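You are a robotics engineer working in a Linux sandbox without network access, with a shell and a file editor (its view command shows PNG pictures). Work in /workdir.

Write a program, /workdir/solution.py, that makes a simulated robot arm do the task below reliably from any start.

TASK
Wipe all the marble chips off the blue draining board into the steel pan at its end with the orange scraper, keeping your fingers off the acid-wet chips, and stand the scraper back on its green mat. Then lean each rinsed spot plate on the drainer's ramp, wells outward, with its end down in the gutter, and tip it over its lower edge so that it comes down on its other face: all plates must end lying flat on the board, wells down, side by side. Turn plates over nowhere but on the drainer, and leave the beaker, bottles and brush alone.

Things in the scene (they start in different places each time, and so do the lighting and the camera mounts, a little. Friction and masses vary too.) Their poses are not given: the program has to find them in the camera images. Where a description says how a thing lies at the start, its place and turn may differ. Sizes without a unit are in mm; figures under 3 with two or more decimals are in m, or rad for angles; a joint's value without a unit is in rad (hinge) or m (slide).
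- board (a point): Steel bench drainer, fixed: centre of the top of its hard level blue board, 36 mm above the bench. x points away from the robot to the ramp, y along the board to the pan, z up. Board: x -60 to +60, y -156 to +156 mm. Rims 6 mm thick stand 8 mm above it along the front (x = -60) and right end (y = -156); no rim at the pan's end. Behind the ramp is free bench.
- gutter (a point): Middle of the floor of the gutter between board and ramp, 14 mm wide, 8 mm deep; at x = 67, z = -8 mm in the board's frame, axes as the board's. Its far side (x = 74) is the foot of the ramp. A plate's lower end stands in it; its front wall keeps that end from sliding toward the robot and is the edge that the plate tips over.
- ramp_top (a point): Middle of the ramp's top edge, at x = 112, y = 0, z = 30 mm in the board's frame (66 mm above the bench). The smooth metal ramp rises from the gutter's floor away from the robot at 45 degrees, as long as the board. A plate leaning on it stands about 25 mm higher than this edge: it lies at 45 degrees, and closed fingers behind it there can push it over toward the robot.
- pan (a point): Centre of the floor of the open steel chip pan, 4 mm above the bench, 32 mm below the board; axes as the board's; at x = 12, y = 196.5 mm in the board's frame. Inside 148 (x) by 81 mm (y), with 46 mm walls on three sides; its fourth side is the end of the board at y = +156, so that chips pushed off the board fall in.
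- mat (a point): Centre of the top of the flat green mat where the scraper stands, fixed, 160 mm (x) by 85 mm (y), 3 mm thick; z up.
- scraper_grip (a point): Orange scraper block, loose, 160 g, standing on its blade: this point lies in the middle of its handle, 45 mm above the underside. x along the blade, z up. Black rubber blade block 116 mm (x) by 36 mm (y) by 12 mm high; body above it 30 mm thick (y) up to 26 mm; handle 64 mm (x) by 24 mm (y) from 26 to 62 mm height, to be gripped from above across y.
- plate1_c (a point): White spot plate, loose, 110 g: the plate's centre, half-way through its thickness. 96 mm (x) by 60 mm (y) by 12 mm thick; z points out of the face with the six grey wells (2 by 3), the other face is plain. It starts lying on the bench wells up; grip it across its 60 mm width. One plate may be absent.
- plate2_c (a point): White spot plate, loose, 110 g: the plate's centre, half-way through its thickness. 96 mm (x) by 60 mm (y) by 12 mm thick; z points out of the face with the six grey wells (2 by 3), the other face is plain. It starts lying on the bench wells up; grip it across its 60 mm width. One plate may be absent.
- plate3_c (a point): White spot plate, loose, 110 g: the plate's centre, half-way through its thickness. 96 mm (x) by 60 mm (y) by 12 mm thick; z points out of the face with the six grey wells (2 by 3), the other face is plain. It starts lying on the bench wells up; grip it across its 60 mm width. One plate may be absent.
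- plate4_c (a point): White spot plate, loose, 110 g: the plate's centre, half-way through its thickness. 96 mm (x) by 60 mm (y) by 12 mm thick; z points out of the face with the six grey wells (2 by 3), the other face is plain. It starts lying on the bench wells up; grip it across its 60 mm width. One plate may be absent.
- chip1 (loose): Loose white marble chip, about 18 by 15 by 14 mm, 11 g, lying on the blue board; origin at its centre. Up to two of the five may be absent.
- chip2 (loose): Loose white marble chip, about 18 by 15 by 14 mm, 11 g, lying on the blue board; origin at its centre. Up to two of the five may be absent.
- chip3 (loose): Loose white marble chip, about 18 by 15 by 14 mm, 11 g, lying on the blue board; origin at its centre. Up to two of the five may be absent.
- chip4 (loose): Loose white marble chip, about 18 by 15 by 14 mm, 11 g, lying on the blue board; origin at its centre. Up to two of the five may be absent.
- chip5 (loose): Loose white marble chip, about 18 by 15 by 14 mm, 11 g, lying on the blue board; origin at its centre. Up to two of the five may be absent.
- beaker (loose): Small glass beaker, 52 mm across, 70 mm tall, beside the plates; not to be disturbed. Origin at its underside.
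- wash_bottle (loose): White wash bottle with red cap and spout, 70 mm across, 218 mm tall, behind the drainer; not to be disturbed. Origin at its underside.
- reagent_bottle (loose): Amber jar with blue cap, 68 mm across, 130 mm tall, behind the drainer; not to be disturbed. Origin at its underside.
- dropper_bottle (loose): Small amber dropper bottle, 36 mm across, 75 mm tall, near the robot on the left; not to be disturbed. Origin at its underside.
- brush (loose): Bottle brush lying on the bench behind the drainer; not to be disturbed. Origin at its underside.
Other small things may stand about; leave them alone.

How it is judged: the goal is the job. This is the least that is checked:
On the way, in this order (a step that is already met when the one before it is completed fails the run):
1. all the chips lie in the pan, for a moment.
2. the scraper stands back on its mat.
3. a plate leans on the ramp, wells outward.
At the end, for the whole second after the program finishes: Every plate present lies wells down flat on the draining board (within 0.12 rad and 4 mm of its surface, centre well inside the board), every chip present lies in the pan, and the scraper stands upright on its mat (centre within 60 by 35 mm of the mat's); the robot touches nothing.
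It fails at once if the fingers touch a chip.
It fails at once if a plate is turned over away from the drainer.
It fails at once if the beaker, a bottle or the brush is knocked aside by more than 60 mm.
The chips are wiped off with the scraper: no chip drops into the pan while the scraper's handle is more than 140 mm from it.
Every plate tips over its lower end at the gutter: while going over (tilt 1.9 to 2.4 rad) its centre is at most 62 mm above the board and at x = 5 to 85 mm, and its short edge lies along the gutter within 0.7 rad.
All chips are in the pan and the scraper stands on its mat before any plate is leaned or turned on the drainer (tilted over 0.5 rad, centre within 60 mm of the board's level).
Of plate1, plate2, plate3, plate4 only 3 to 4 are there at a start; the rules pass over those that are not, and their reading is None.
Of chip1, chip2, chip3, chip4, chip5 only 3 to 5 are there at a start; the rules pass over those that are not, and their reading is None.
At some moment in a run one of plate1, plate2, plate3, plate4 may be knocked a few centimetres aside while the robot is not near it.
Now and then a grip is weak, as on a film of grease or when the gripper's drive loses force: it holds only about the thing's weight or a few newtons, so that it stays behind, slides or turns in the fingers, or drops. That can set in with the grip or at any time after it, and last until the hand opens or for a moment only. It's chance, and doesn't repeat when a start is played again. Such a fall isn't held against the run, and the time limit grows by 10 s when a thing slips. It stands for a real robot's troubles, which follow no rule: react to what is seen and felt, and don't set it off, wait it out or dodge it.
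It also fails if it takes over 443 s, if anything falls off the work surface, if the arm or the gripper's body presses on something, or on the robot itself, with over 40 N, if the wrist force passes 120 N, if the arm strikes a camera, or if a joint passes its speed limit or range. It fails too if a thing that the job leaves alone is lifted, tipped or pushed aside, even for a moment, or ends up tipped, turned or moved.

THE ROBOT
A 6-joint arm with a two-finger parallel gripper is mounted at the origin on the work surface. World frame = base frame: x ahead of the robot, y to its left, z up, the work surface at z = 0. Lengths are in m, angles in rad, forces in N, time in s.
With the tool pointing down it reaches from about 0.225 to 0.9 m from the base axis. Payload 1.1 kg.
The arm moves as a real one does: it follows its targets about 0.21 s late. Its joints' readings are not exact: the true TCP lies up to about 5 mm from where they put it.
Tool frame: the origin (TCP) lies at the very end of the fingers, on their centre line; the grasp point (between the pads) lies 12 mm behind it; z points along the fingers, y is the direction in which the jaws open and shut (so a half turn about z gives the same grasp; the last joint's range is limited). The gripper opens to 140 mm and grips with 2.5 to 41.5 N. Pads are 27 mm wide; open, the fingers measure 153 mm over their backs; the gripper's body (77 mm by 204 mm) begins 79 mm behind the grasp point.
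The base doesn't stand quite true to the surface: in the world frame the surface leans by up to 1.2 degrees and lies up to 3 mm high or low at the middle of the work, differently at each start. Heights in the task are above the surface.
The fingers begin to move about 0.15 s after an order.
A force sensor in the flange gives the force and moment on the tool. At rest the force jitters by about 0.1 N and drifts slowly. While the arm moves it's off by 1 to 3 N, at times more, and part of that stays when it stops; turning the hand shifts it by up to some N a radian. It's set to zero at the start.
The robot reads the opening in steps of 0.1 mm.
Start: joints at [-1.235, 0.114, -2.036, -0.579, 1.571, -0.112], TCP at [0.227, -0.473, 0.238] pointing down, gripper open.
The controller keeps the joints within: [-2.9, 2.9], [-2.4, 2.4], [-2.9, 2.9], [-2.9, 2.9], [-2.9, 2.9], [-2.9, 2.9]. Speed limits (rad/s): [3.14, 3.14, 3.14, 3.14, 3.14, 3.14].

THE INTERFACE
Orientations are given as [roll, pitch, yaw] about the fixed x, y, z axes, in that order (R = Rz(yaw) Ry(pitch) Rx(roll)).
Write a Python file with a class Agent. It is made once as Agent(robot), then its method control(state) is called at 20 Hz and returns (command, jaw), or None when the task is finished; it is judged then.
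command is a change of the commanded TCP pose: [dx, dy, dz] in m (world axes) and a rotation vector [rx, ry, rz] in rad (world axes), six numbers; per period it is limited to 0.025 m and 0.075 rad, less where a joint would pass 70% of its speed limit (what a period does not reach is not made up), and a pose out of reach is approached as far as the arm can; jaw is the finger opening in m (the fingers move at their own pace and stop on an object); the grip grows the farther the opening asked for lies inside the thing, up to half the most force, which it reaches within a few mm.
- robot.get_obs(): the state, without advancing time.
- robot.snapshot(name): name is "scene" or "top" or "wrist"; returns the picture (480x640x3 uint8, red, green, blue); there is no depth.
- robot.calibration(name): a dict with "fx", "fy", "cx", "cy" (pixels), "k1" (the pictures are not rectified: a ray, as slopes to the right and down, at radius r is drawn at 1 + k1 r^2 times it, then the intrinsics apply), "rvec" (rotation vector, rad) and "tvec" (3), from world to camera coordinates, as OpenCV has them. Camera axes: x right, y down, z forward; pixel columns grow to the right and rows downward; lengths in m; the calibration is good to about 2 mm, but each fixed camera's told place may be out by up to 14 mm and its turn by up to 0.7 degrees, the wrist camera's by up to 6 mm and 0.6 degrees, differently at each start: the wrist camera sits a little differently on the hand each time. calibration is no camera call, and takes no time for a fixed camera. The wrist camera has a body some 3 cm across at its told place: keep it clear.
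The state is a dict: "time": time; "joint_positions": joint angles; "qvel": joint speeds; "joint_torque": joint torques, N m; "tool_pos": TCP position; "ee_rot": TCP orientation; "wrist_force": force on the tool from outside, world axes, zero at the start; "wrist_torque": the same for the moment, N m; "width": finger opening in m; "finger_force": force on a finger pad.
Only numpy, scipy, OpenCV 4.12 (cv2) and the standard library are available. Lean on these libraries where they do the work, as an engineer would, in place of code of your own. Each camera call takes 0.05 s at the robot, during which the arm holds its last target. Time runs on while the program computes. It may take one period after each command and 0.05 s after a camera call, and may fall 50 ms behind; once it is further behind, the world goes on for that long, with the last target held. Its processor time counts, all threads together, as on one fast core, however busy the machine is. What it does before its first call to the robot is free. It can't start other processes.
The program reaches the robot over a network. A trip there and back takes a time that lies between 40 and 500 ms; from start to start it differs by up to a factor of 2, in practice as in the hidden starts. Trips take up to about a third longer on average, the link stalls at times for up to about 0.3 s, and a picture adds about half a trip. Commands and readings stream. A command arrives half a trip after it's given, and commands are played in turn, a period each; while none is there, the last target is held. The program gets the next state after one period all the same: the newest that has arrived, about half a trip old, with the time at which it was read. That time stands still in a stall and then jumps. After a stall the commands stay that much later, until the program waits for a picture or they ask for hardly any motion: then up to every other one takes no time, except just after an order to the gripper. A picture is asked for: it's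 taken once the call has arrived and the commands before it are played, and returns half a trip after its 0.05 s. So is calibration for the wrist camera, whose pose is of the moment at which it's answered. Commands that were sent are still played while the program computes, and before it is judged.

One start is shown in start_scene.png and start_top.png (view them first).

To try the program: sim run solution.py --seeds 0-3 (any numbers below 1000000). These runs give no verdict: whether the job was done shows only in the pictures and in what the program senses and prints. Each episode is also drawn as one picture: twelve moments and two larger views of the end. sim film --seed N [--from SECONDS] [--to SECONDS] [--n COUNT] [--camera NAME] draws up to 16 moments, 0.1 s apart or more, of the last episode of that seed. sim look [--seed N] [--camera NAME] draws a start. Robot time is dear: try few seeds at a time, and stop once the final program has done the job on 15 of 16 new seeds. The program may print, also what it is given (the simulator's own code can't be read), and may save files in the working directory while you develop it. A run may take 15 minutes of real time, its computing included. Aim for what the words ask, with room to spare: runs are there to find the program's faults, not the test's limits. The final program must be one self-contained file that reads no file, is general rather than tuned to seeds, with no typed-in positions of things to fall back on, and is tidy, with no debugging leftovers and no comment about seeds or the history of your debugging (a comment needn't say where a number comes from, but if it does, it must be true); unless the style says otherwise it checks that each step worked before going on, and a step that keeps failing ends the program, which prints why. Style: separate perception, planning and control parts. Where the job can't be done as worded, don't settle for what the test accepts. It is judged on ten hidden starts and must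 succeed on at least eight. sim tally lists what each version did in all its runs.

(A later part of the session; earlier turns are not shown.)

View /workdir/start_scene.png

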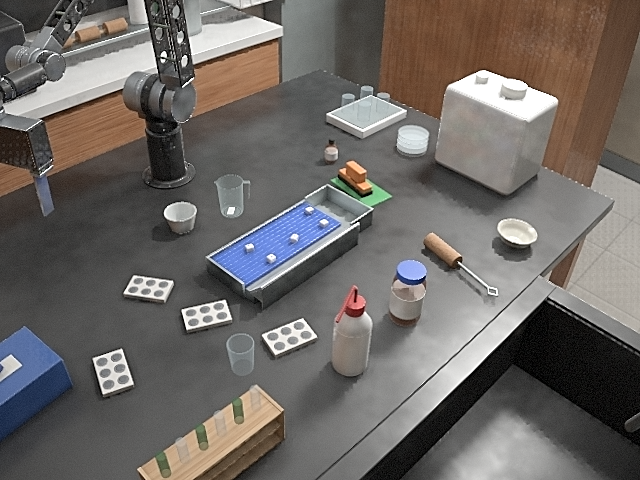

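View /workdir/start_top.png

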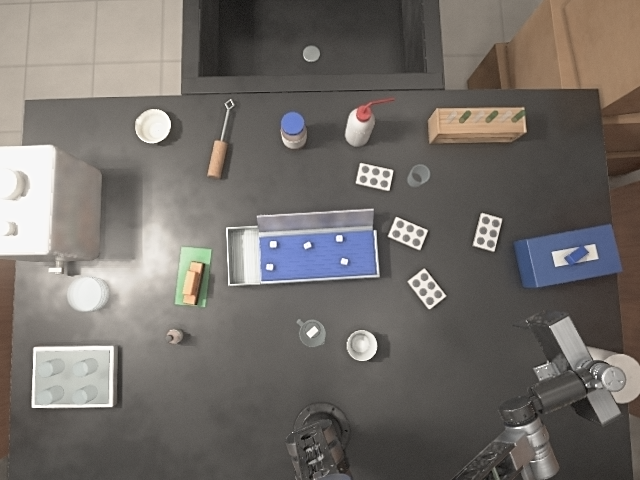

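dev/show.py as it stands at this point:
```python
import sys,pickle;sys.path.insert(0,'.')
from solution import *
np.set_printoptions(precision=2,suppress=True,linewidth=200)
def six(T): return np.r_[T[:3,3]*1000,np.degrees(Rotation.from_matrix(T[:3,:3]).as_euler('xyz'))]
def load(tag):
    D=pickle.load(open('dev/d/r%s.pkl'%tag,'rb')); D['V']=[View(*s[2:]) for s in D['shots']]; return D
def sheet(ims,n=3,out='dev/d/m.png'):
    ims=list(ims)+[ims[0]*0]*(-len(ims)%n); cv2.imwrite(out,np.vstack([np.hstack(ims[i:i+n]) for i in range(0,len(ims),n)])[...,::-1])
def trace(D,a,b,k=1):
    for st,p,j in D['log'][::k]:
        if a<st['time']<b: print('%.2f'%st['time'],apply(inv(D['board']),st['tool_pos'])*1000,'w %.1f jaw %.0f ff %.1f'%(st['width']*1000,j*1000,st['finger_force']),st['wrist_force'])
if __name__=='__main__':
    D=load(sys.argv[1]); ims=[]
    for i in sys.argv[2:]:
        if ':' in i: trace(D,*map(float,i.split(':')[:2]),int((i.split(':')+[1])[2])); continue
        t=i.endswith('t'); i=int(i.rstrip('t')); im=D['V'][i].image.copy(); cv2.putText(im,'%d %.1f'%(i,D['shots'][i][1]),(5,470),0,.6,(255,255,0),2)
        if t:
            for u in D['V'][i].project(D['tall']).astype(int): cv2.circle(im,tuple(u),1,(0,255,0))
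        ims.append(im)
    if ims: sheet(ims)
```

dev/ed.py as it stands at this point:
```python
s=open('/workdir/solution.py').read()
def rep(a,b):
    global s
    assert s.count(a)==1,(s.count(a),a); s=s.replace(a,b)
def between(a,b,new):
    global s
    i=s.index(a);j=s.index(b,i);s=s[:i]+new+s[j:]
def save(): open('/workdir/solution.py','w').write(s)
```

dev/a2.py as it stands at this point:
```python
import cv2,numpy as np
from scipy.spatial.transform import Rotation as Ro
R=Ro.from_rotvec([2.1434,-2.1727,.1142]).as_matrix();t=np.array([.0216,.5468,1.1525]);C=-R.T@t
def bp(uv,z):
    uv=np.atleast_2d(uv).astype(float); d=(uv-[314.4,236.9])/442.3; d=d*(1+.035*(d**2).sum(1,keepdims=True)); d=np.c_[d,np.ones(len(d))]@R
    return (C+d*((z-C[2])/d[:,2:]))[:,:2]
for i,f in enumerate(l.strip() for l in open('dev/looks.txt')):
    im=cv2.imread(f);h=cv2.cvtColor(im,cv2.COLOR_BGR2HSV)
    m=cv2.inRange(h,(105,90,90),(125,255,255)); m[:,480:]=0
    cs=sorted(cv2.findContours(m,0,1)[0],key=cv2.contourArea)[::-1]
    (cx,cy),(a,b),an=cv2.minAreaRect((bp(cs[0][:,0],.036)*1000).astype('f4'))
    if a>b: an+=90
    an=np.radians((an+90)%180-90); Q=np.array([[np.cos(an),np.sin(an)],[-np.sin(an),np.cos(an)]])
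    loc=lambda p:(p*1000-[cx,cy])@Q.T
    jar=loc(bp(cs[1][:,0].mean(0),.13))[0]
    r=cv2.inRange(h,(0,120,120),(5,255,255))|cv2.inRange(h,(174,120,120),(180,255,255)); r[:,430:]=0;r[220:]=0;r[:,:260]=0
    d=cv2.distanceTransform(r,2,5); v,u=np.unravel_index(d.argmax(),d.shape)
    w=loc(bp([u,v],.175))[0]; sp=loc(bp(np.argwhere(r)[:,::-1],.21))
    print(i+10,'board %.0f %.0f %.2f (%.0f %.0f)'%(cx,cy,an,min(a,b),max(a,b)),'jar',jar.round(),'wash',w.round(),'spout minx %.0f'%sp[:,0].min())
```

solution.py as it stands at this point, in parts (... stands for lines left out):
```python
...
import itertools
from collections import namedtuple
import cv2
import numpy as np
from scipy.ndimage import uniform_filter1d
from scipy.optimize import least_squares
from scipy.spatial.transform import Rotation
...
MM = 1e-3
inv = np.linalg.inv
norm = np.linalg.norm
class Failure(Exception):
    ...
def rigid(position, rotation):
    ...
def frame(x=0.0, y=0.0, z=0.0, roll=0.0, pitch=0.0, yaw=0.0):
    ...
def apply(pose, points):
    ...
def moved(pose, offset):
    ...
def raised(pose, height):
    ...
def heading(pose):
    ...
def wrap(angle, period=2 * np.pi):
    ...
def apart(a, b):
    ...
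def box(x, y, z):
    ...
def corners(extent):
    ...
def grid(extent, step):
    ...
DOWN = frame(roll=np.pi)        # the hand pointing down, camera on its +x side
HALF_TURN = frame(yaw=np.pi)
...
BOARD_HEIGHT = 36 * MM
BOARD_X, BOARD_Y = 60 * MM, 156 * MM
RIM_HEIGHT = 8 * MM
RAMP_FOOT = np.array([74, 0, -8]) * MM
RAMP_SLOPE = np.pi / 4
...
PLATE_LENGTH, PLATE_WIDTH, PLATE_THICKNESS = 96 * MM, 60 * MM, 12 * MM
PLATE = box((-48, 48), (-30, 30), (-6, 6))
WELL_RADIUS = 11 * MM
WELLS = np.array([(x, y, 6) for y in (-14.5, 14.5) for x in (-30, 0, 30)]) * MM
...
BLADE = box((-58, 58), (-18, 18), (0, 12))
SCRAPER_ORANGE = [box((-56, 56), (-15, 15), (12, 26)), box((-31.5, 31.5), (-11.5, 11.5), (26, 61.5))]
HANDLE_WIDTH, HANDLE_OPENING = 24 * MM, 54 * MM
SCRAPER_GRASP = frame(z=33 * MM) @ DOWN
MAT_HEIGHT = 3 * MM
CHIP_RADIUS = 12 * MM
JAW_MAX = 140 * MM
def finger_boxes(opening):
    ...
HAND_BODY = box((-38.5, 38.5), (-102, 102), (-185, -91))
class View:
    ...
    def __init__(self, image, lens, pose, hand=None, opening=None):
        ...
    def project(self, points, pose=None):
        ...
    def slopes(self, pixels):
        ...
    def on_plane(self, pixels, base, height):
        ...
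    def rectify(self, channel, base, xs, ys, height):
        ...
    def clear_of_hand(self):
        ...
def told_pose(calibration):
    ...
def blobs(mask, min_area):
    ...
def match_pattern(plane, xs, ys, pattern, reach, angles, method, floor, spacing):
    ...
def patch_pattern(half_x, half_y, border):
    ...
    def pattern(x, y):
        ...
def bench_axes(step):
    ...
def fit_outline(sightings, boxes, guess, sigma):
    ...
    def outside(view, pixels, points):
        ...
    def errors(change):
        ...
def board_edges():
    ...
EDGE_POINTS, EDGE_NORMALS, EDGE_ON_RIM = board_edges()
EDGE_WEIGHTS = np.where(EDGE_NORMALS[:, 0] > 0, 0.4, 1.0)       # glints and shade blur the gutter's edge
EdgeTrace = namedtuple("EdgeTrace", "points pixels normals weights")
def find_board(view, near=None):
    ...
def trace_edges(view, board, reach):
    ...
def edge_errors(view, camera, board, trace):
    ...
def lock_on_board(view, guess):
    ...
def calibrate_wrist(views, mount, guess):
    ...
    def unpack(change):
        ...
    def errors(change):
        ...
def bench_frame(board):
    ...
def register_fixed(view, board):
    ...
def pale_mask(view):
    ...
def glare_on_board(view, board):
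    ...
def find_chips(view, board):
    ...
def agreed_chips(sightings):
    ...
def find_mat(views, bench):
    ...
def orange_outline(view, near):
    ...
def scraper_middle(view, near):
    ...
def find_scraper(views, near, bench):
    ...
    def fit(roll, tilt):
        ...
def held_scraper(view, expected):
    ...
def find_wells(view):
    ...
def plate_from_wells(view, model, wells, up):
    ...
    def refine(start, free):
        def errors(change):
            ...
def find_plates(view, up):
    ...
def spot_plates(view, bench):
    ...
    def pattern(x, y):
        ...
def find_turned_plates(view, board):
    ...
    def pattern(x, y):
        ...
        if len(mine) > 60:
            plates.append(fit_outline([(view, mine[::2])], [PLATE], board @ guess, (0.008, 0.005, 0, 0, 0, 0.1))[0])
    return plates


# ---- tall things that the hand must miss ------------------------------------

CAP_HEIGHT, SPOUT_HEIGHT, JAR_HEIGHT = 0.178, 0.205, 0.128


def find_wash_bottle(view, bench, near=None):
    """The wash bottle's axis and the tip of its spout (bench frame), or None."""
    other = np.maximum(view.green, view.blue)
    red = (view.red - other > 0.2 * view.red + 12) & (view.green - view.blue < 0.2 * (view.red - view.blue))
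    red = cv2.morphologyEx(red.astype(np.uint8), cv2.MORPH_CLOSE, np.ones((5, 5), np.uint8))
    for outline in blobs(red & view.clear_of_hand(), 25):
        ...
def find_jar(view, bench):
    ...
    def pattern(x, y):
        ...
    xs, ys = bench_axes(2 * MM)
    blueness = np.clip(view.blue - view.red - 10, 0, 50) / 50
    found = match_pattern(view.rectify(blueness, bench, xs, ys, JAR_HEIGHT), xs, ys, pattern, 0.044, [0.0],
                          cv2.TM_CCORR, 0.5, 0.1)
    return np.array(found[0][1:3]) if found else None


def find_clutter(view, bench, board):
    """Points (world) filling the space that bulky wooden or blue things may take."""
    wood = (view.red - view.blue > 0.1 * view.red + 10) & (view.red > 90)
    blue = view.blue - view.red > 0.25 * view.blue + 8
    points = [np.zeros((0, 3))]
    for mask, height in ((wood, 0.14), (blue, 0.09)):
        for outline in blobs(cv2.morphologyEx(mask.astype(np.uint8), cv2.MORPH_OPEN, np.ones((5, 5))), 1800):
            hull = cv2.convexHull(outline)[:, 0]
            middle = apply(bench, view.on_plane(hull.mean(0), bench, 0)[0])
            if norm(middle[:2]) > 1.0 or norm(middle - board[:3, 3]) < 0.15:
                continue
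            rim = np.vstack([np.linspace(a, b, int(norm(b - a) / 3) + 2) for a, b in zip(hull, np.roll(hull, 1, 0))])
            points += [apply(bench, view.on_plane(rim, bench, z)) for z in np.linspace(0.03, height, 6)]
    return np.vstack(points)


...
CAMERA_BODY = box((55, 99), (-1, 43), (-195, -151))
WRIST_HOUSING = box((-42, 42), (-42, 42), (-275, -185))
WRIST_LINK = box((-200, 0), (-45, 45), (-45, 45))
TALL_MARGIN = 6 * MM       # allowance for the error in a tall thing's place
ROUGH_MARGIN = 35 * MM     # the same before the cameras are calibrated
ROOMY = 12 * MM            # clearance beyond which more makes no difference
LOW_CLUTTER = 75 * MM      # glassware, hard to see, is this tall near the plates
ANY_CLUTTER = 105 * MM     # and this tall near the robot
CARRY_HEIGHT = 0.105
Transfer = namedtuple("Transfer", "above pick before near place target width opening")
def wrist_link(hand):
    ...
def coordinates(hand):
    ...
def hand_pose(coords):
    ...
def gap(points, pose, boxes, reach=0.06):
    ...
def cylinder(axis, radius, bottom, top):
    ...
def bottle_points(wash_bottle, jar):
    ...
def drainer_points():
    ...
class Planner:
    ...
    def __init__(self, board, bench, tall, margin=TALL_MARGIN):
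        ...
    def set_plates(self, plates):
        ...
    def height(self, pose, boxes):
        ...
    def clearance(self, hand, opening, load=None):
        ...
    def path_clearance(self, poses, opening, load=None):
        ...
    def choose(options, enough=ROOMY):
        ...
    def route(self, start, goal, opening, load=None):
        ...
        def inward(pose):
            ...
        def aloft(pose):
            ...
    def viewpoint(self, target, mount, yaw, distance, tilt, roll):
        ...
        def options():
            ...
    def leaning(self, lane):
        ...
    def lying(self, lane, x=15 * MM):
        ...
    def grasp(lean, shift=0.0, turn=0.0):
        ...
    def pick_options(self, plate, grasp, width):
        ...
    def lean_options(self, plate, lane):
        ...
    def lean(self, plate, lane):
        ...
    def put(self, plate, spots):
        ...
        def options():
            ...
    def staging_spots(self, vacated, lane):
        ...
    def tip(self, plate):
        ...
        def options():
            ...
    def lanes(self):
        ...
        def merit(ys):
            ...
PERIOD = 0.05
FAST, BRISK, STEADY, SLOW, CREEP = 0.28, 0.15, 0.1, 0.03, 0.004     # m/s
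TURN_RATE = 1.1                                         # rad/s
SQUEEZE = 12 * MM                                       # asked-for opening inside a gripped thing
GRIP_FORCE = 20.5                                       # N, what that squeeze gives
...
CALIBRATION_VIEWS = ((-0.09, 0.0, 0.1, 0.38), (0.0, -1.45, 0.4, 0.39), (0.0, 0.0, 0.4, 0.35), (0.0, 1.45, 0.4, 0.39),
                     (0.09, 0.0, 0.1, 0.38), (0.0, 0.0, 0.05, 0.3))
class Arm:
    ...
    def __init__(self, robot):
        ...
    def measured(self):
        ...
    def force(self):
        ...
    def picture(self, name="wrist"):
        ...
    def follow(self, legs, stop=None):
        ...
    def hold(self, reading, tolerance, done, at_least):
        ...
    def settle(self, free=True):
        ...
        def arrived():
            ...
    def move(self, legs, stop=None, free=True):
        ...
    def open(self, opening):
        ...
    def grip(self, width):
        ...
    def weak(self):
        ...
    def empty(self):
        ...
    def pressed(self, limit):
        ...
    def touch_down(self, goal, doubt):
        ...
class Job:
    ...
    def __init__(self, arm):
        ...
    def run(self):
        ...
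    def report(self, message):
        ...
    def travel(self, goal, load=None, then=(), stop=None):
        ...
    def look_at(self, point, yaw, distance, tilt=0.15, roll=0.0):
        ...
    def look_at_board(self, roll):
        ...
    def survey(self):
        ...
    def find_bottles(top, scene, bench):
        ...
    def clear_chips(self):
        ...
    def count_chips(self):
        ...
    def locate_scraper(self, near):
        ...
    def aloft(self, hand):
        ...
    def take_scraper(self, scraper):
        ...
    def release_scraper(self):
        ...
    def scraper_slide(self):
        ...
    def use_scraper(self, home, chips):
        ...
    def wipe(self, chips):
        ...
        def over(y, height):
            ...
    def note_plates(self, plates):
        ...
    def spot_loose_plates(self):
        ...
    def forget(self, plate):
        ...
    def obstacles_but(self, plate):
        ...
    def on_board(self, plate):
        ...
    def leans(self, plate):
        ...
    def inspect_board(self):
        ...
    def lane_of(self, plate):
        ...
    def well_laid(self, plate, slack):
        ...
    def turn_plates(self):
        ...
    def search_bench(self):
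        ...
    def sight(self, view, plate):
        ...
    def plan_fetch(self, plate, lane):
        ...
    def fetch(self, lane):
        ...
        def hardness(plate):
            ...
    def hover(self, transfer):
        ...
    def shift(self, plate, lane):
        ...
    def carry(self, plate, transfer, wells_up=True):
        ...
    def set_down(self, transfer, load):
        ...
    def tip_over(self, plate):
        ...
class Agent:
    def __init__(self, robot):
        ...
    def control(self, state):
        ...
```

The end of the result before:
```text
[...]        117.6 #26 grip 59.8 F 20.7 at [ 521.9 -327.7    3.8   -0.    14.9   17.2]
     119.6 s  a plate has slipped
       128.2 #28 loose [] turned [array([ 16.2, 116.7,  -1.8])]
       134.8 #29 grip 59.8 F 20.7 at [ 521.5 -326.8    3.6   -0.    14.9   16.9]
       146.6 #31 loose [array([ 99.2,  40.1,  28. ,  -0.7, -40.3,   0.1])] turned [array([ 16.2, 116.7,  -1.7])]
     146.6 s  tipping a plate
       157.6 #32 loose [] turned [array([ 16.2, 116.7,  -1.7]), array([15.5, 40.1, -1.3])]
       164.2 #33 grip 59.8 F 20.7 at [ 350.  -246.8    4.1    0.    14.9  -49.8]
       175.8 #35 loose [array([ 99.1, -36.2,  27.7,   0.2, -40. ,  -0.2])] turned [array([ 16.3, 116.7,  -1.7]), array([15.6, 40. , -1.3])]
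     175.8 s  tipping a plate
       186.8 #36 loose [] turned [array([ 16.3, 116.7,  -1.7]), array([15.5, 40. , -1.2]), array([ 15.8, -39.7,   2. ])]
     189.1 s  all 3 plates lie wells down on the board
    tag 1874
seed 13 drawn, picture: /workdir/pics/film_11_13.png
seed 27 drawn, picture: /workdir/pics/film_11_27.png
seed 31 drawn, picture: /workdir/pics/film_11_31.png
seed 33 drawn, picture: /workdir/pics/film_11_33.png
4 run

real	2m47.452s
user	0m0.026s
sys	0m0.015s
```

```bash
cd /workdir; python3 - <<'E'
import cv2,numpy as np
ims=[cv2.imread('pics/film_11_%d.png'%s)[675:] for s in(13,27,31,33)]
cv2.imwrite('dev/d/m0.png',np.vstack([np.hstack(ims[:2]),np.hstack(ims[2:])]))
import sys;sys.path.insert(0,'dev')
from show import *
A=load('7779');C=load('3528')['V'];E=load('5752')['V'];F=load('1874')
def tall(D,i):
    im=D['V'][i].image.copy()
    for u in D['V'][i].project(D['tall']).astype(int): cv2.circle(im,tuple(u),1,(0,255,0))
    return im
sheet([E[25].image,E[28].image,A['V'][41].image,C[12].image,C[13].image,C[14].image,tall(F,8),tall(F,10),tall(A,36)])
E
```

View /workdir/dev/d/m0.png

View /workdir/dev/d/m.png

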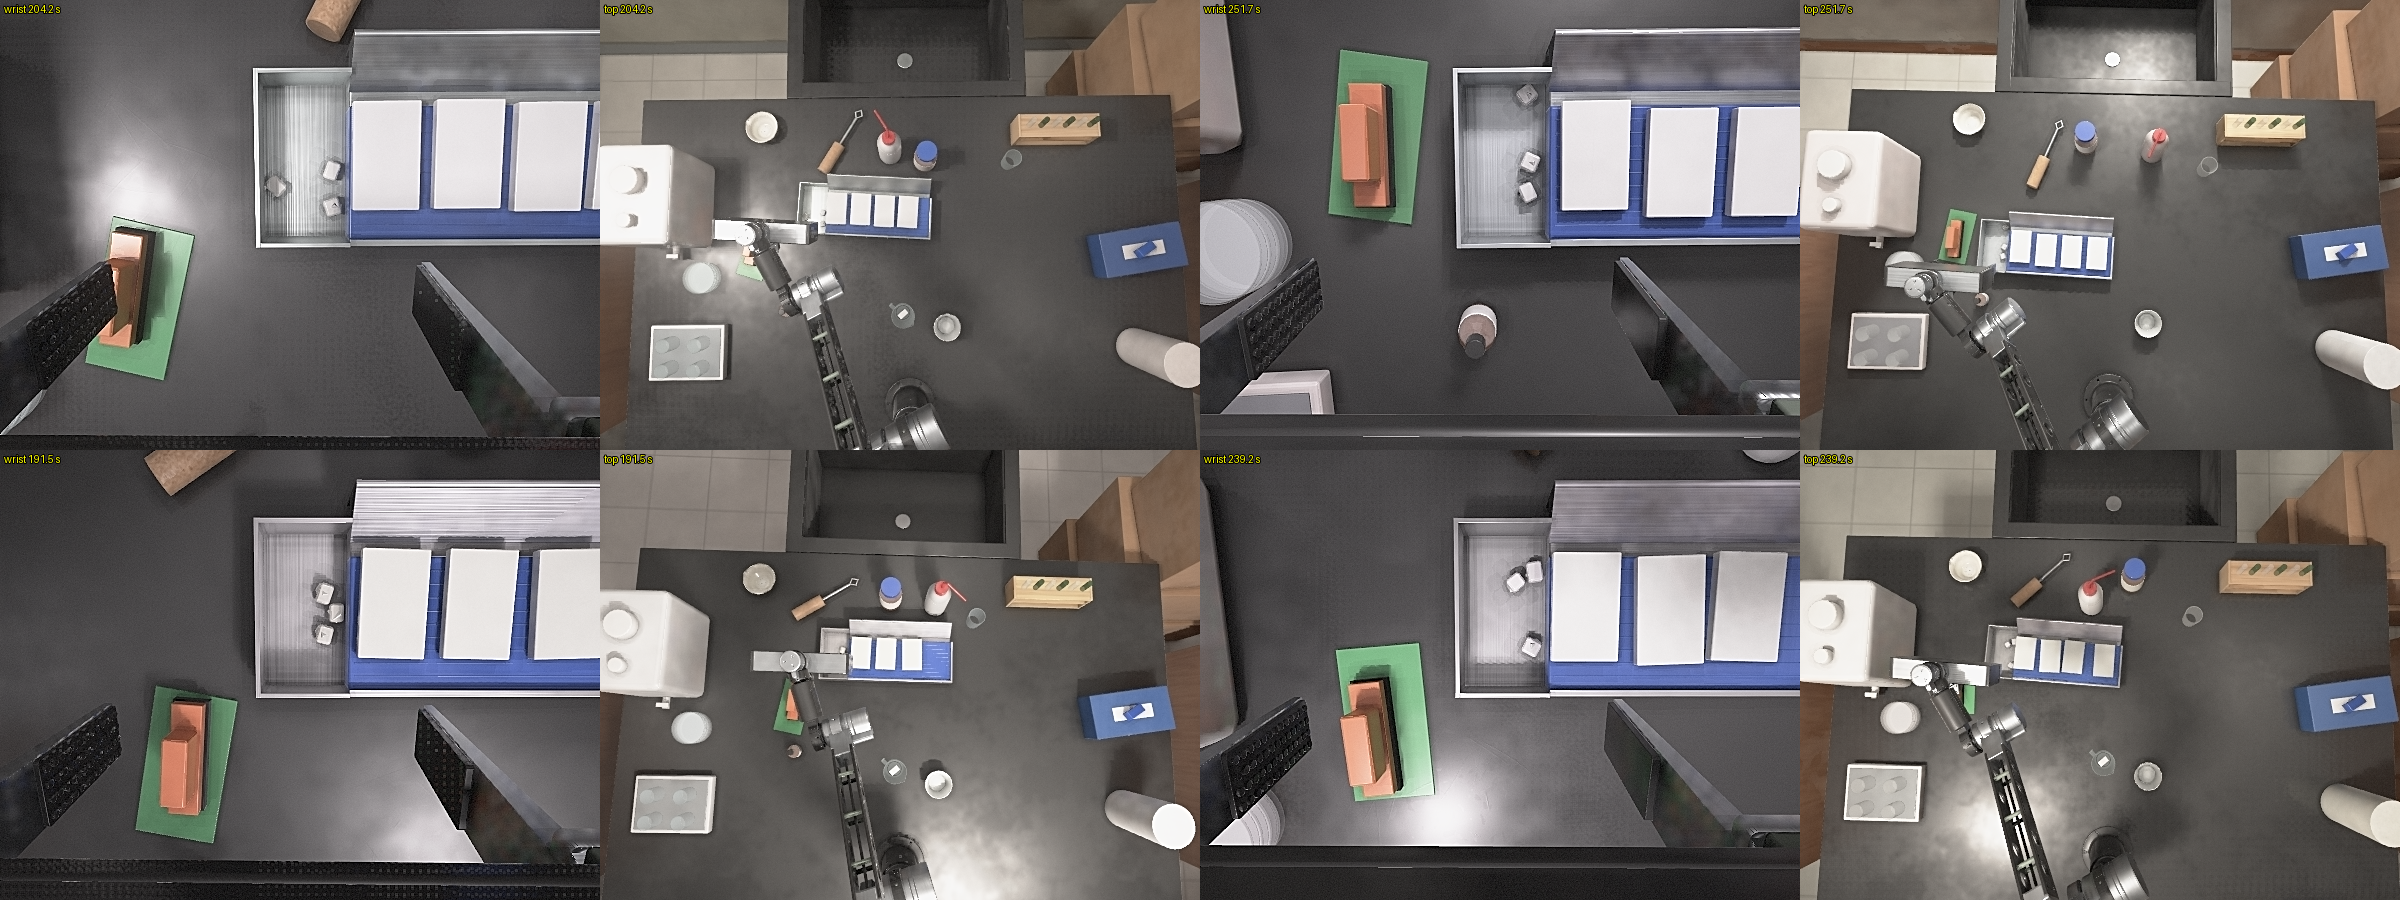

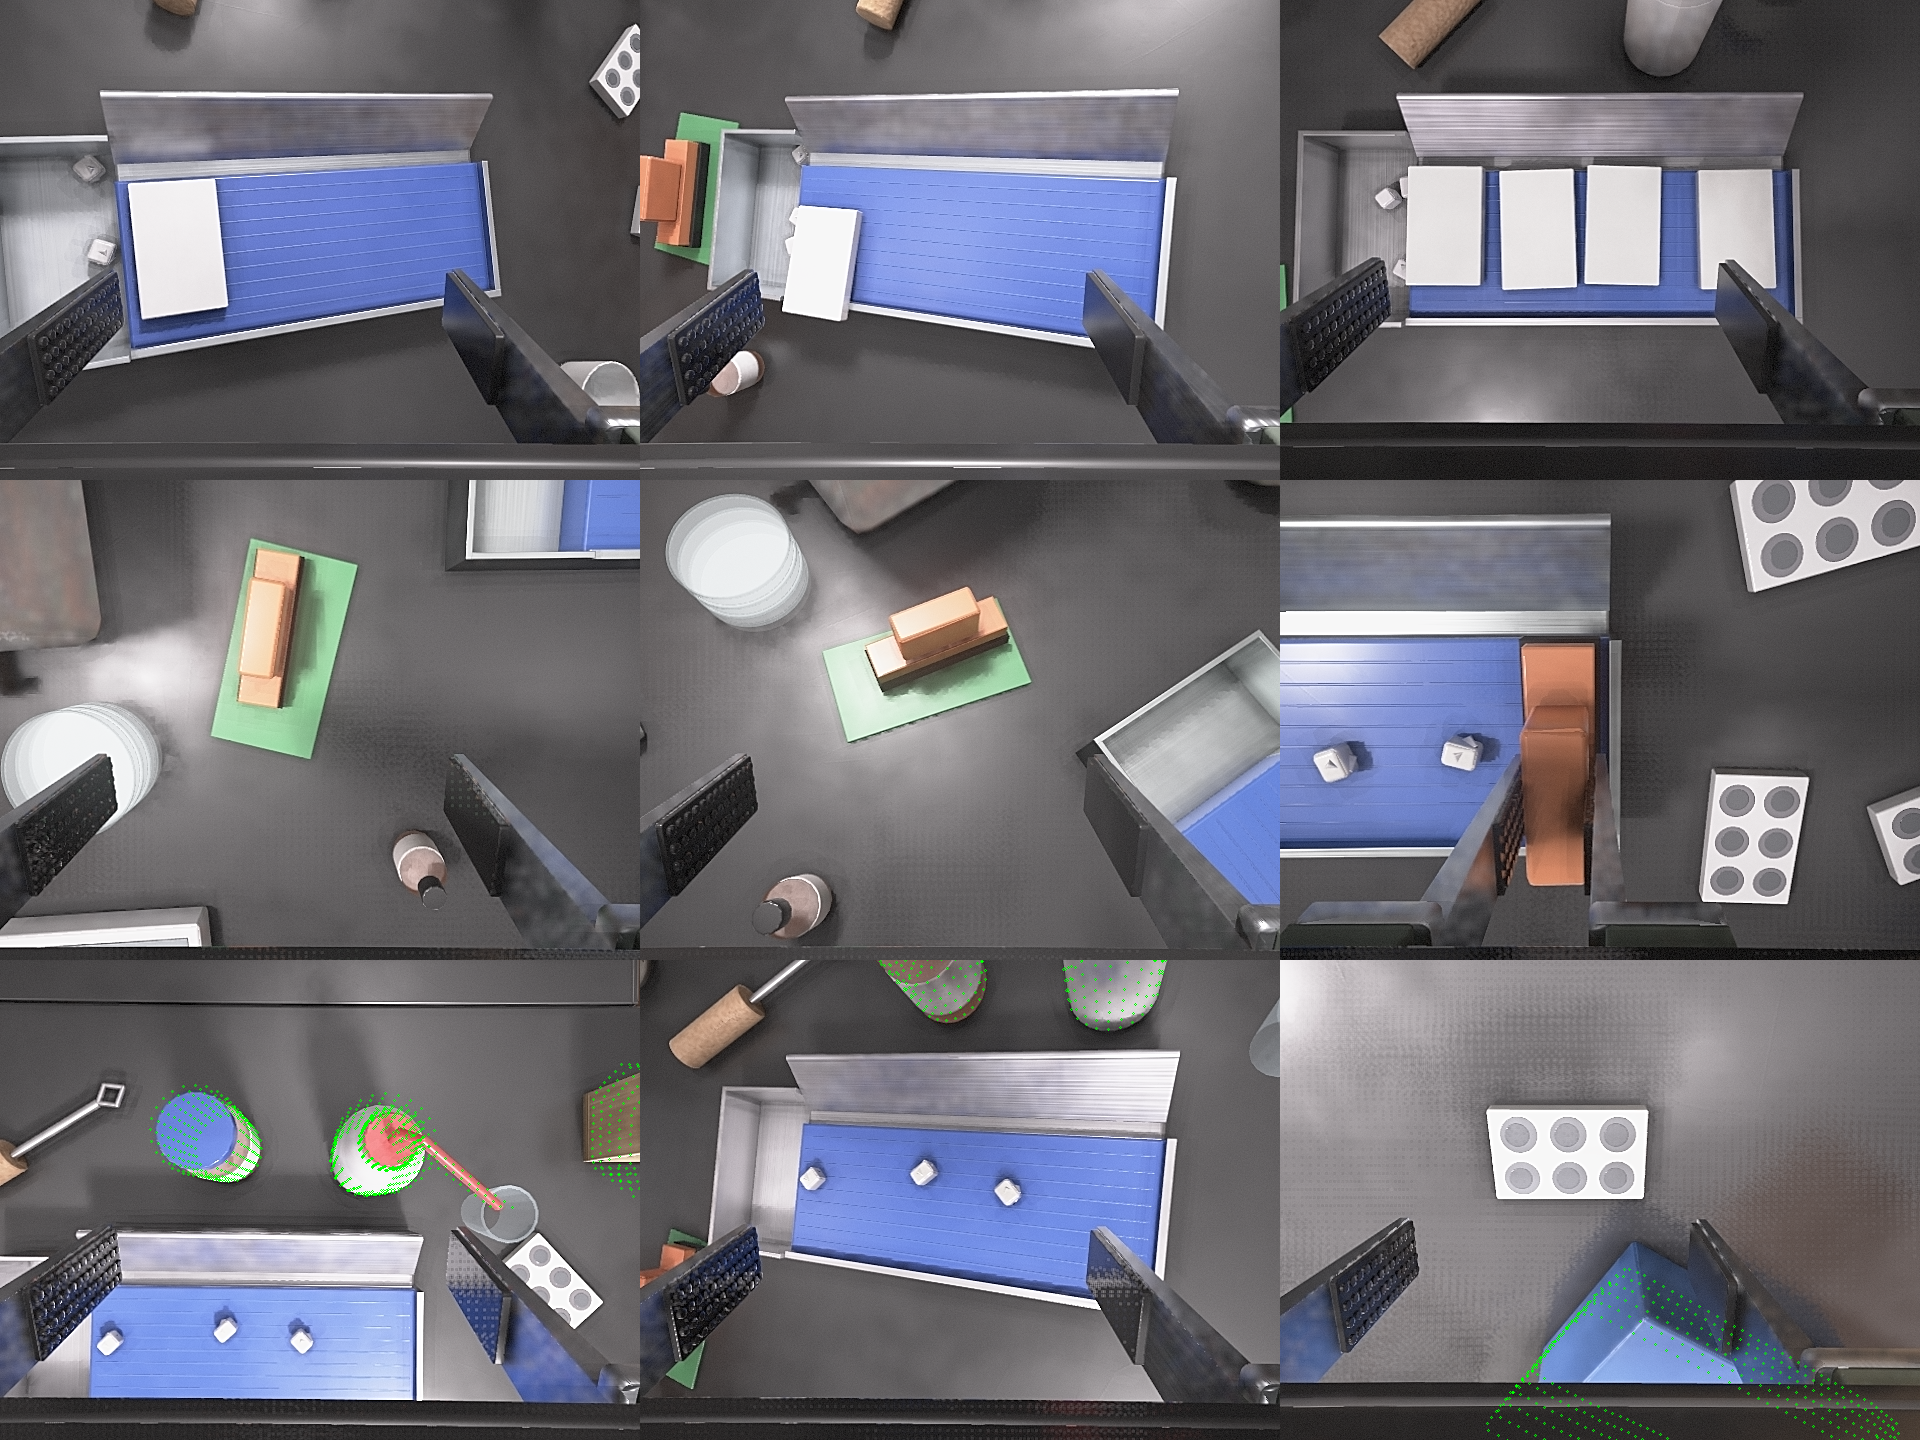

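```bash
cd /workdir/dev; python3 - <<'E'
from ed import *
rep("def find_clutter(",'''def find_beaker(views, bench):
    """The glass beaker's axis (bench frame): where the fixed cameras agree on a round brim; or None."""
    step = 2 * MM
    xs, ys = bench_axes(step)
    score = np.inf
    for view in views:
        plane = view.rectify(np.log(view.green + 20), bench, xs, ys, BEAKER_HEIGHT)
        slope_y, slope_x = np.gradient(cv2.GaussianBlur(plane, (0, 0), 0.6))
        edges = []
        for angle in np.arange(0, 2 * np.pi, np.pi / 12):
            c, s = np.cos(angle), np.sin(angle)
            radial = np.maximum(abs(c * slope_x + s * slope_y) - abs(c * slope_y - s * slope_x), 0)
            edges.append(np.max([np.roll(radial, (-round(r * s), -round(r * c)), (0, 1))
                                 for r in BEAKER_RADIUS / step + np.array([-1.5, -0.5, 0.5])], 0))
        brim = np.mean(np.minimum(edges, 0.02), 0) / 0.02
        score = np.minimum(score, cv2.dilate(brim, np.ones((3, 3), np.uint8)) + 0.1 * brim)
    _, best, _, (col, row) = cv2.minMaxLoc(score)
    return np.array([xs[col], ys[row]]), best, score


def find_clutter(''')
rep("CAP_HEIGHT, SPOUT_HEIGHT, JAR_HEIGHT = 0.178, 0.205, 0.128\n","CAP_HEIGHT, SPOUT_HEIGHT, JAR_HEIGHT = 0.178, 0.205, 0.128\nBEAKER_RADIUS, BEAKER_HEIGHT = 0.026, 0.07\n")
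save()
E
cd ..; cat > dev/t4.py <<'E'
from show import *
import time
ims=[]
for tag in ('3528','7779','5752','1874','8128'):
    D=load(tag);V=D['V'];B=D['board'];bench=bench_frame(B)
    vs=V[:2]
    for v in vs: v.pose=register_fixed(v,B)
    for sel in ([vs[0]],[vs[1]],vs):
        t=time.process_time();p,b,sc=find_beaker(sel,bench); r,c=np.unravel_index(sc.argmax(),sc.shape);s2=sc.copy();cv2.circle(s2,(int(c),int(r)),15,0,-1);print(tag,p*1000,'%.2f %.2f'%(b,s2.max()),'%.2fs'%(time.process_time()-t))
    F=np.array([l[0]['wrist_force'] for l in D['log']]);T=np.array([l[0]['time'] for l in D['log']]);d=norm(F[10:]-F[:-10],axis=1);print('  force',sorted(set(T[10:][d>8].round())),' qvel',sorted(set(T[np.array([abs(l[0]['qvel']).max() for l in D['log']])>1.8].round())))
# top only over the looks
L=D['shots'][0][3];out=[]
for f in [l.strip() for l in open('dev/looks.txt')][:48]:
    v=View(cv2.imread(f)[...,::-1].copy(),L,told_pose(L));p,b,sc=find_beaker([v],frame());u=v.project(np.r_[p,.07]).astype(int)
    im=cv2.resize(cv2.copyMakeBorder(v.image,40,40,40,40,0)[u[1]:u[1]+80,u[0]:u[0]+80],None,fx=2,fy=2);cv2.putText(im,'%.2f'%b,(2,15),0,.5,(255,255,0));out.append(im)
sheet(out,12)
E
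python3 dev/t4.py
```

View /workdir/dev/d/m.png

```text
3528 [ 134. -584.] 1.10 1.10 0.23s
3528 [ 716. -322.] 1.10 1.10 0.14s
3528 [ 724. -320.] 1.10 0.88 0.23s
  force [np.float64(51.0), np.float64(52.0), np.float64(53.0), np.float64(68.0), np.float64(69.0), np.float64(70.0), np.float64(135.0), np.float64(163.0), np.float64(164.0), np.float64(194.0)]  qvel [np.float64(150.0), np.float64(180.0)]
7779 [ 134. -590.] 1.10 1.10 0.09s
7779 [338. -36.] 1.10 1.02 0.08s
7779 [ 534. -478.] 0.91 0.89 0.16s
  force [np.float64(53.0), np.float64(54.0), np.float64(55.0), np.float64(69.0), np.float64(70.0), np.float64(71.0), np.float64(228.0)]  qvel [np.float64(213.0), np.float64(214.0)]
5752 [ 700. -300.] 1.10 1.10 0.09s
5752 [ 696. -294.] 1.10 1.07 0.09s
5752 [ 696. -294.] 1.10 0.87 0.16s
  force [np.float64(53.0), np.float64(54.0), np.float64(55.0), np.float64(69.0), np.float64(70.0), np.float64(71.0), np.float64(72.0), np.float64(100.0), np.float64(101.0), np.float64(111.0), np.float64(166.0), np.float64(167.0), np.float64(209.0), np.float64(240.0), np.float64(241.0)]  qvel [np.float64(163.0), np.float64(169.0), np.float64(194.0), np.float64(200.0), np.float64(225.0), np.float64(226.0), np.float64(231.0), np.float64(232.0)]
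1874 [ 728. -228.] 1.10 1.10 0.07s
1874 [ 724. -228.] 1.10 1.06 0.08s
1874 [ 724. -226.] 1.10 0.82 0.15s
  force [np.float64(50.0), np.float64(51.0), np.float64(52.0), np.float64(66.0), np.float64(67.0), np.float64(68.0), np.float64(95.0), np.float64(96.0), np.float64(105.0), np.float64(152.0), np.float64(181.0)]  qvel []
8128 [ 134. -578.] 1.10 1.10 0.09s
8128 [ 634. -256.] 1.10 1.08 0.08s
8128 [ 634. -256.] 1.10 0.94 0.16s
  force [np.float64(53.0), np.float64(54.0), np.float64(55.0), np.float64(69.0), np.float64(70.0), np.float64(71.0), np.float64(94.0), np.float64(95.0), np.float64(96.0), np.float64(174.0)]  qvel []
```

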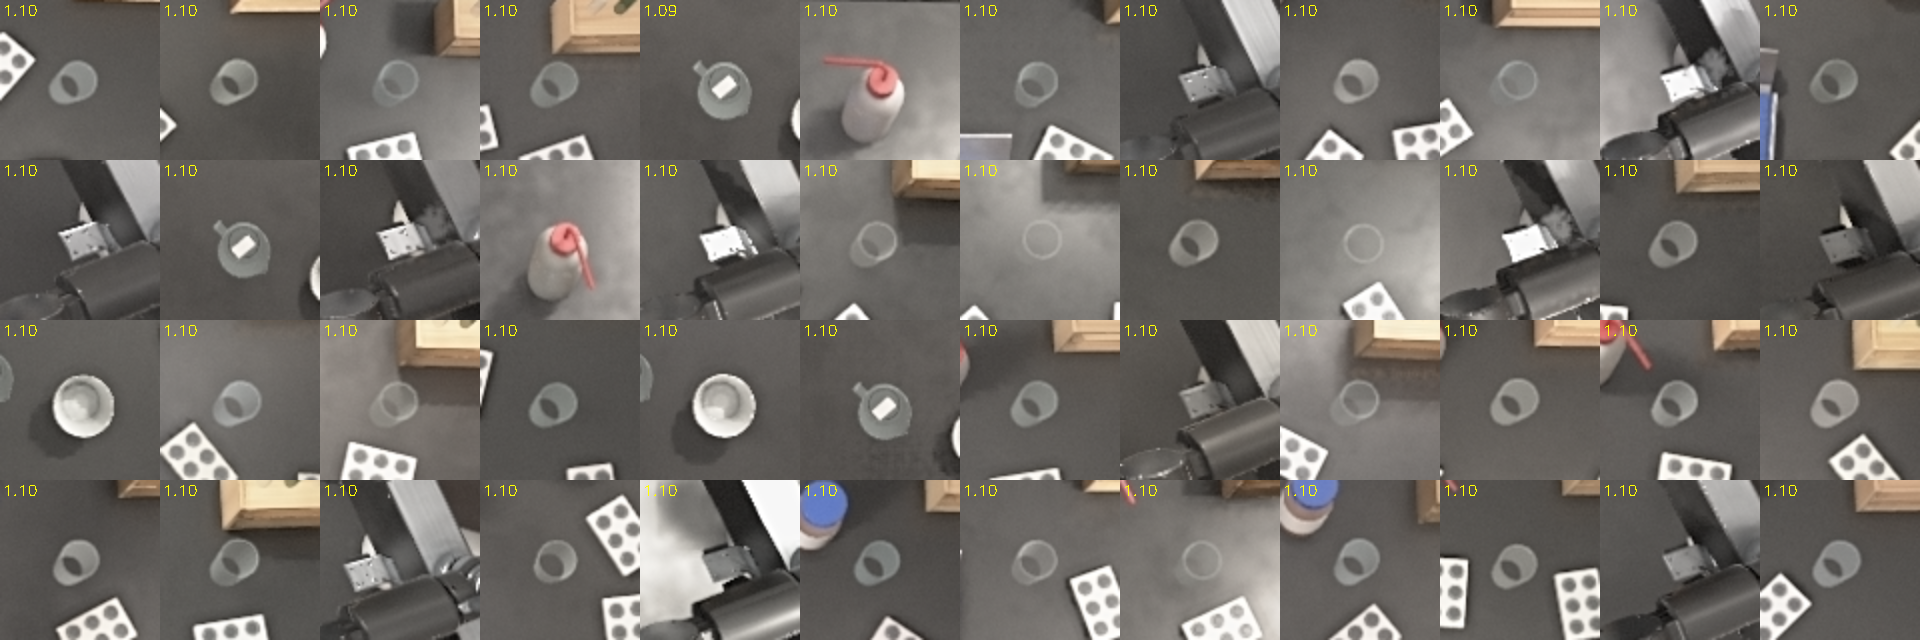

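```bash
cd /workdir; python3 dev/show.py 5752 69:72.3:4 98.5:102:3 109:114:3; python3 dev/show.py 8128 93.5:96.5:4;  python3 dev/show.py 7779 226:231:3
```

```text
69.12 [ 25.67 321.86   2.42] w 23.9 jaw 12 ff 20.7 [-2.31  3.25  0.9 ]
69.32 [ 25.88 322.09   2.3 ] w 23.9 jaw 12 ff 20.7 [-4.9   2.15  4.99]
69.49 [ 26.08 322.3    2.24] w 23.9 jaw 12 ff 20.8 [-6.38  1.16  9.01]
69.63 [ 26.23 322.43   2.23] w 23.9 jaw 12 ff 20.8 [-8.17  0.06 11.78]
69.91 [ 26.37 322.55   2.23] w 23.9 jaw 12 ff 20.8 [-8.78 -0.92 13.76]
70.12 [ 26.36 322.55   2.21] w 23.9 jaw 12 ff 20.8 [-8.97 -1.02 13.75]
70.29 [ 26.36 322.56   2.22] w 23.9 jaw 12 ff 20.8 [-9.03 -1.24 13.92]
70.52 [ 26.38 322.55   2.24] w 23.9 jaw 54 ff 20.8 [-9.03 -1.01 13.8 ]
70.71 [ 26.38 322.55   2.23] w 23.9 jaw 54 ff 20.8 [-9.08 -1.44 13.82]
70.92 [ 26.37 322.54   2.25] w 23.9 jaw 54 ff 20.8 [-7.12  0.17 10.22]
71.11 [ 26.47 322.51   2.05] w 34.3 jaw 54 ff 0.0 [-0.67  4.3   0.01]
71.31 [ 26.45 322.52   2.06] w 53.6 jaw 54 ff 0.0 [-0.9   4.49  0.21]
71.50 [ 26.47 322.51   2.06] w 54.0 jaw 54 ff 0.0 [-0.76  4.35  0.32]
71.70 [ 26.46 322.52   2.06] w 54.0 jaw 54 ff 0.0 [-0.87  4.4   0.61]
71.91 [ 26.46 322.52   2.06] w 54.0 jaw 54 ff 0.0 [-0.9   4.63  0.23]
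72.11 [ 26.3  322.35   1.93] w 54.0 jaw 54 ff 0.0 [-0.59  4.34  0.37]
98.62 [ 86.09 116.59  59.67] w 59.6 jaw 48 ff 20.7 [-0.2   3.97  1.09]
98.78 [ 90.38 116.37  49.83] w 59.6 jaw 48 ff 20.7 [-1.29  4.61  0.33]
98.92 [ 93.72 115.97  41.9 ] w 59.6 jaw 48 ff 20.7 [-0.23  3.96  0.93]
99.08 [ 96.2  115.92  37.21] w 59.6 jaw 48 ff 20.7 [-0.53  4.1  -0.22]
99.22 [ 97.78 116.    34.23] w 59.6 jaw 48 ff 20.7 [-1.04  4.09  0.38]
99.35 [ 98.68 115.99  32.03] w 59.6 jaw 48 ff 20.7 [-0.53  4.2   0.24]
99.53 [ 99.57 116.04  30.62] w 59.6 jaw 48 ff 20.8 [-4.25  2.97  5.26]
99.67 [ 99.63 116.1   30.61] w 59.6 jaw 48 ff 20.8 [-7.58  1.98  7.93]
99.81 [ 99.64 116.09  30.6 ] w 59.6 jaw 48 ff 20.8 [-8.29  1.86  8.35]
99.97 [ 99.63 116.1   30.59] w 59.6 jaw 76 ff 20.8 [-8.42  1.74  8.45]
100.10 [ 99.64 116.1   30.59] w 59.6 jaw 76 ff 20.8 [-8.7   1.79  8.69]
100.28 [ 99.64 116.1   30.6 ] w 59.6 jaw 76 ff 20.8 [-8.66  1.74  8.65]
100.42 [ 99.65 116.1   30.6 ] w 59.6 jaw 76 ff 20.8 [-8.71  1.92  8.73]
100.58 [ 99.97 116.22  30.4 ] w 68.4 jaw 76 ff 0.0 [-0.72  3.81  1.76]
100.69 [100.04 116.16  29.94] w 75.3 jaw 76 ff 0.0 [-0.67  4.04  1.71]
100.88 [100.03 116.12  29.86] w 76.0 jaw 76 ff 0.0 [-0.72  4.14  1.82]
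101.01 [ 99.96 116.09  29.73] w 76.0 jaw 76 ff 0.0 [-0.64  4.22  1.64]
101.17 [ 99.91 116.08  29.68] w 76.0 jaw 76 ff 0.0 [-0.74  3.79  1.7 ]
101.33 [ 99.89 116.07  29.64] w 76.0 jaw 76 ff 0.0 [-0.56  3.62  1.59]
101.47 [ 99.82 116.03  29.52] w 76.0 jaw 76 ff 0.0 [-0.66  4.03  1.74]
101.60 [ 99.57 115.92  30.71] w 76.0 jaw 76 ff 0.0 [-0.64  4.1   1.75]
101.78 [ 96.13 115.27  39.15] w 76.0 jaw 76 ff 0.0 [-0.01  4.51  0.76]
101.92 [ 90.58 115.57  50.72] w 76.0 jaw 76 ff 0.0 [-1.07  4.78  0.55]
109.03 [ 74.21 115.73  88.1 ] w 139.7 jaw 140 ff 0.0 [-0.99 -1.23  0.55]
109.17 [ 74.28 115.74  84.6 ] w 139.7 jaw 140 ff 0.0 [-1.22 -1.15  0.65]
109.33 [ 74.17 115.65  76.99] w 139.7 jaw 140 ff 0.0 [-0.96 -1.12 -0.37]
109.47 [ 74.12 115.56  68.35] w 139.7 jaw 140 ff 0.0 [-1.77 -1.59  0.5 ]
109.62 [ 74.17 115.55  59.55] w 139.7 jaw 140 ff 0.0 [-1.56 -0.81 -0.17]
109.78 [ 73.83 115.32  51.18] w 139.7 jaw 140 ff 0.0 [-1.12 -0.57  0.65]
109.92 [ 72.   114.74  45.81] w 139.7 jaw 140 ff 0.0 [-1.36 -1.04  0.09]
110.07 [ 68.73 114.95  45.29] w 139.7 jaw 140 ff 1.0 [ 0.44 -1.24  0.78]
110.22 [ 65.01 115.54  49.99] w 139.7 jaw 140 ff 1.2 [ 1.43 -1.76  1.38]
110.38 [ 60.53 115.71  54.89] w 139.7 jaw 140 ff 1.9 [ 3.   -2.64  2.68]
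110.52 [ 56.03 115.79  59.21] w 139.7 jaw 140 ff 2.6 [ 3.8  -3.23  5.08]
110.67 [ 51.05 115.9   63.5 ] w 139.7 jaw 140 ff 2.3 [ 4.21 -3.59  5.06]
110.80 [ 41.28 115.5   62.96] w 139.7 jaw 140 ff 0.4 [-0.46 -0.87  0.25]
110.89 [ 37.53 115.63  64.65] w 139.7 jaw 140 ff 0.2 [-0.27 -0.75  0.3 ]
111.12 [ 28.73 115.67  69.41] w 139.7 jaw 140 ff 0.1 [-1.11 -0.87 -0.16]
111.28 [ 23.32 115.66  71.82] w 139.7 jaw 140 ff 0.1 [-1.41 -1.12 -0.12]
111.42 [ 18.69 115.57  73.19] w 139.7 jaw 140 ff 0.1 [-0.78 -1.05  0.26]
111.55 [ 13.68 115.5   74.23] w 139.7 jaw 140 ff 0.1 [-1.49 -1.16 -0.19]
111.72 [  6.19 115.55  75.43] w 139.7 jaw 140 ff 0.0 [-1.24 -1.35  0.96]
111.88 [ -0.42 115.6   75.89] w 139.7 jaw 140 ff 0.0 [-1.41 -1.89 -0.14]
111.99 [ -5.6  115.62  75.81] w 139.7 jaw 140 ff 0.0 [-0.96 -1.68  0.43]
112.14 [-12.32 115.61  75.23] w 139.7 jaw 140 ff 0.0 [-0.9  -0.8   0.15]
112.32 [-20.08 115.61  74.36] w 139.7 jaw 140 ff 0.0 [-1.29 -1.03  0.07]
112.45 [-26.01 115.63  73.66] w 139.7 jaw 140 ff 0.0 [-0.94 -1.4  -0.21]
112.60 [-32.38 115.63  72.89] w 139.7 jaw 140 ff 0.0 [-0.24 -2.   -0.34]
112.77 [-37.4  115.63  72.29] w 139.7 jaw 140 ff 0.0 [-1.24 -1.07 -0.2 ]
112.92 [-39.27 115.62  72.22] w 139.7 jaw 140 ff 0.0 [-0.8  -1.4  -0.33]
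113.07 [-40.42 115.22  74.68] w 139.7 jaw 140 ff 0.0 [-1.37 -1.17 -0.61]
113.10 [-40.8  115.03  76.05] w 139.7 jaw 140 ff 0.0 [-1.17 -1.13 -0.95]
113.36 [-39.73 115.93 100.93] w 139.7 jaw 140 ff 0.0 [-0.61 -1.07  0.16]
113.53 [-39.42 116.23 112.57] w 139.7 jaw 140 ff 0.0 [-1.8  -1.38 -0.38]
113.67 [-39.92 115.96 115.2 ] w 139.7 jaw 140 ff 0.0 [-1.39 -1.01 -0.37]
113.83 [-40.05 115.63 116.3 ] w 139.7 jaw 140 ff 0.0 [-1.21 -0.91 -0.71]
113.97 [-39.57 114.32 117.93] w 139.7 jaw 140 ff 0.0 [-1.76 -1.59  0.22]
93.53 [ 95.5 115.9  40.2] w 59.8 jaw 48 ff 20.6 [-6.87 -2.86 -4.36]
93.72 [ 98.62 115.98  36.04] w 59.8 jaw 48 ff 20.6 [-6.51 -2.49 -4.19]
93.91 [100.54 116.01  32.89] w 59.8 jaw 48 ff 20.6 [-7.   -2.7  -4.34]
94.13 [101.26 116.67  32.45] w 59.9 jaw 48 ff 20.7 [-18.98  -3.97   5.75]
94.33 [101.34 116.75  32.46] w 59.9 jaw 48 ff 20.7 [-20.01  -4.42   6.71]
94.53 [101.34 116.75  32.45] w 59.9 jaw 48 ff 20.7 [-20.35  -4.41   6.68]
94.72 [101.34 116.75  32.44] w 59.9 jaw 48 ff 20.7 [-20.4   -4.44   6.71]
94.93 [101.34 116.76  32.46] w 59.9 jaw 48 ff 20.7 [-20.47  -4.51   6.7 ]
95.13 [101.35 116.74  32.45] w 59.9 jaw 48 ff 20.7 [-20.32  -4.51   6.77]
95.33 [101.35 116.94  32.59] w 59.8 jaw 48 ff 20.7 [-15.48  -3.3    2.48]
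95.53 [101.4  117.03  32.83] w 59.8 jaw 48 ff 20.6 [-10.77  -1.85  -1.96]
95.72 [101.48 116.88  33.07] w 59.8 jaw 48 ff 20.6 [-8.01 -2.11 -3.45]
95.92 [101.51 116.71  33.23] w 59.8 jaw 48 ff 20.6 [-7.44 -2.4  -4.15]
96.13 [101.58 116.66  33.41] w 59.8 jaw 76 ff 20.6 [-7.13 -2.51 -4.43]
96.33 [101.6  116.69  33.54] w 59.8 jaw 76 ff 20.6 [-6.93 -2.62 -4.77]
226.09 [  75.9  -118.81   75.75] w 139.7 jaw 140 ff 0.0 [ 0.27  0.18 -0.12]
226.26 [  76.23 -118.83   70.14] w 139.7 jaw 140 ff 0.0 [-0.17  0.37 -0.23]
226.41 [  75.61 -118.83   61.51] w 139.7 jaw 140 ff 0.0 [ 0.43 -0.69 -0.27]
226.56 [  75.42 -118.84   52.61] w 139.7 jaw 140 ff 0.0 [-0.23 -0.28 -0.05]
226.70 [  75.32 -118.85   44.28] w 139.7 jaw 140 ff 0.0 [-0.21 -0.51 -0.3 ]
226.85 [  74.26 -118.87   36.6 ] w 139.7 jaw 140 ff 0.0 [-0.09 -0.16  0.4 ]
227.01 [  72.41 -118.97   34.05] w 139.7 jaw 140 ff 1.5 [ 3.07 -0.5   1.35]
227.15 [  70.14 -119.05   37.08] w 139.7 jaw 140 ff 2.5 [ 5.54 -0.41  2.68]
227.31 [  66.02 -119.05   42.51] w 139.7 jaw 140 ff 2.9 [ 5.55 -1.54  3.89]
227.44 [  62.24 -119.03   47.06] w 139.7 jaw 140 ff 3.0 [ 6.67 -1.24  4.2 ]
227.61 [  57.18 -119.06   52.54] w 139.7 jaw 140 ff 3.0 [ 5.68 -0.63  5.46]
227.75 [  52.62 -119.07   56.94] w 139.7 jaw 140 ff 3.0 [ 6.25 -1.17  5.32]
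227.91 [  46.11 -119.01   60.51] w 139.7 jaw 140 ff 1.1 [ 3.85 -0.84  2.36]
228.04 [  36.41 -118.85   59.15] w 139.7 jaw 140 ff 0.3 [ 0.87 -0.24 -0.37]
228.20 [  30.45 -118.89   62.61] w 139.7 jaw 140 ff 0.1 [ 1.22  0.16 -0.53]
228.36 [  24.72 -118.9    66.38] w 139.7 jaw 140 ff 0.1 [ 1.03 -0.54  0.24]
228.48 [  19.81 -118.89   68.81] w 139.7 jaw 140 ff 0.1 [ 1.26 -0.37  0.29]
228.66 [  12.58 -118.87   71.53] w 139.7 jaw 140 ff 0.1 [-0.2  -0.48 -0.35]
228.79 [   6.9  -118.82   73.14] w 139.7 jaw 140 ff 0.1 [ 0.9  -0.52  0.15]
228.96 [  -0.43 -118.73   74.39] w 139.7 jaw 140 ff 0.0 [ 1.23 -0.16 -0.06]
229.10 [  -6.79 -118.67   74.64] w 139.7 jaw 140 ff 0.0 [ 0.92 -0.47  0.44]
229.26 [ -14.35 -118.71   73.95] w 139.7 jaw 140 ff 0.0 [ 0.82 -0.16  0.01]
229.41 [ -20.81 -118.82   73.57] w 139.7 jaw 140 ff 0.0 [ 0.92 -0.41  0.18]
229.53 [ -26.3  -118.88   73.14] w 139.7 jaw 140 ff 0.0 [ 1.46 -0.13  0.85]
229.70 [ -33.22 -118.89   72.57] w 139.7 jaw 140 ff 0.0 [ 0.96 -0.53 -0.32]
229.86 [ -37.64 -118.88   72.2 ] w 139.7 jaw 140 ff 0.0 [0.7  0.05 0.42]
230.00 [ -39.27 -118.88   72.14] w 139.7 jaw 140 ff 0.0 [ 0.95 -0.12 -0.41]
230.16 [ -40.33 -118.91   74.47] w 139.7 jaw 140 ff 0.0 [ 1.83 -0.15 -0.76]
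230.29 [ -41.15 -118.95   82.9 ] w 139.7 jaw 140 ff 0.0 [ 1.3  -0.81  0.03]
230.46 [ -40.17 -119.09  101.15] w 139.7 jaw 140 ff 0.0 [ 1.51 -0.25  0.25]
230.60 [ -40.09 -119.18  111.93] w 139.7 jaw 140 ff 0.0 [ 0.81 -0.34  0.53]
230.74 [ -40.57 -119.21  115.44] w 139.7 jaw 140 ff 0.0 [ 0.17 -0.21  0.38]
230.91 [ -40.6  -118.29  116.8 ] w 139.7 jaw 140 ff 0.0 [ 0.32 -0.73  0.22]
```

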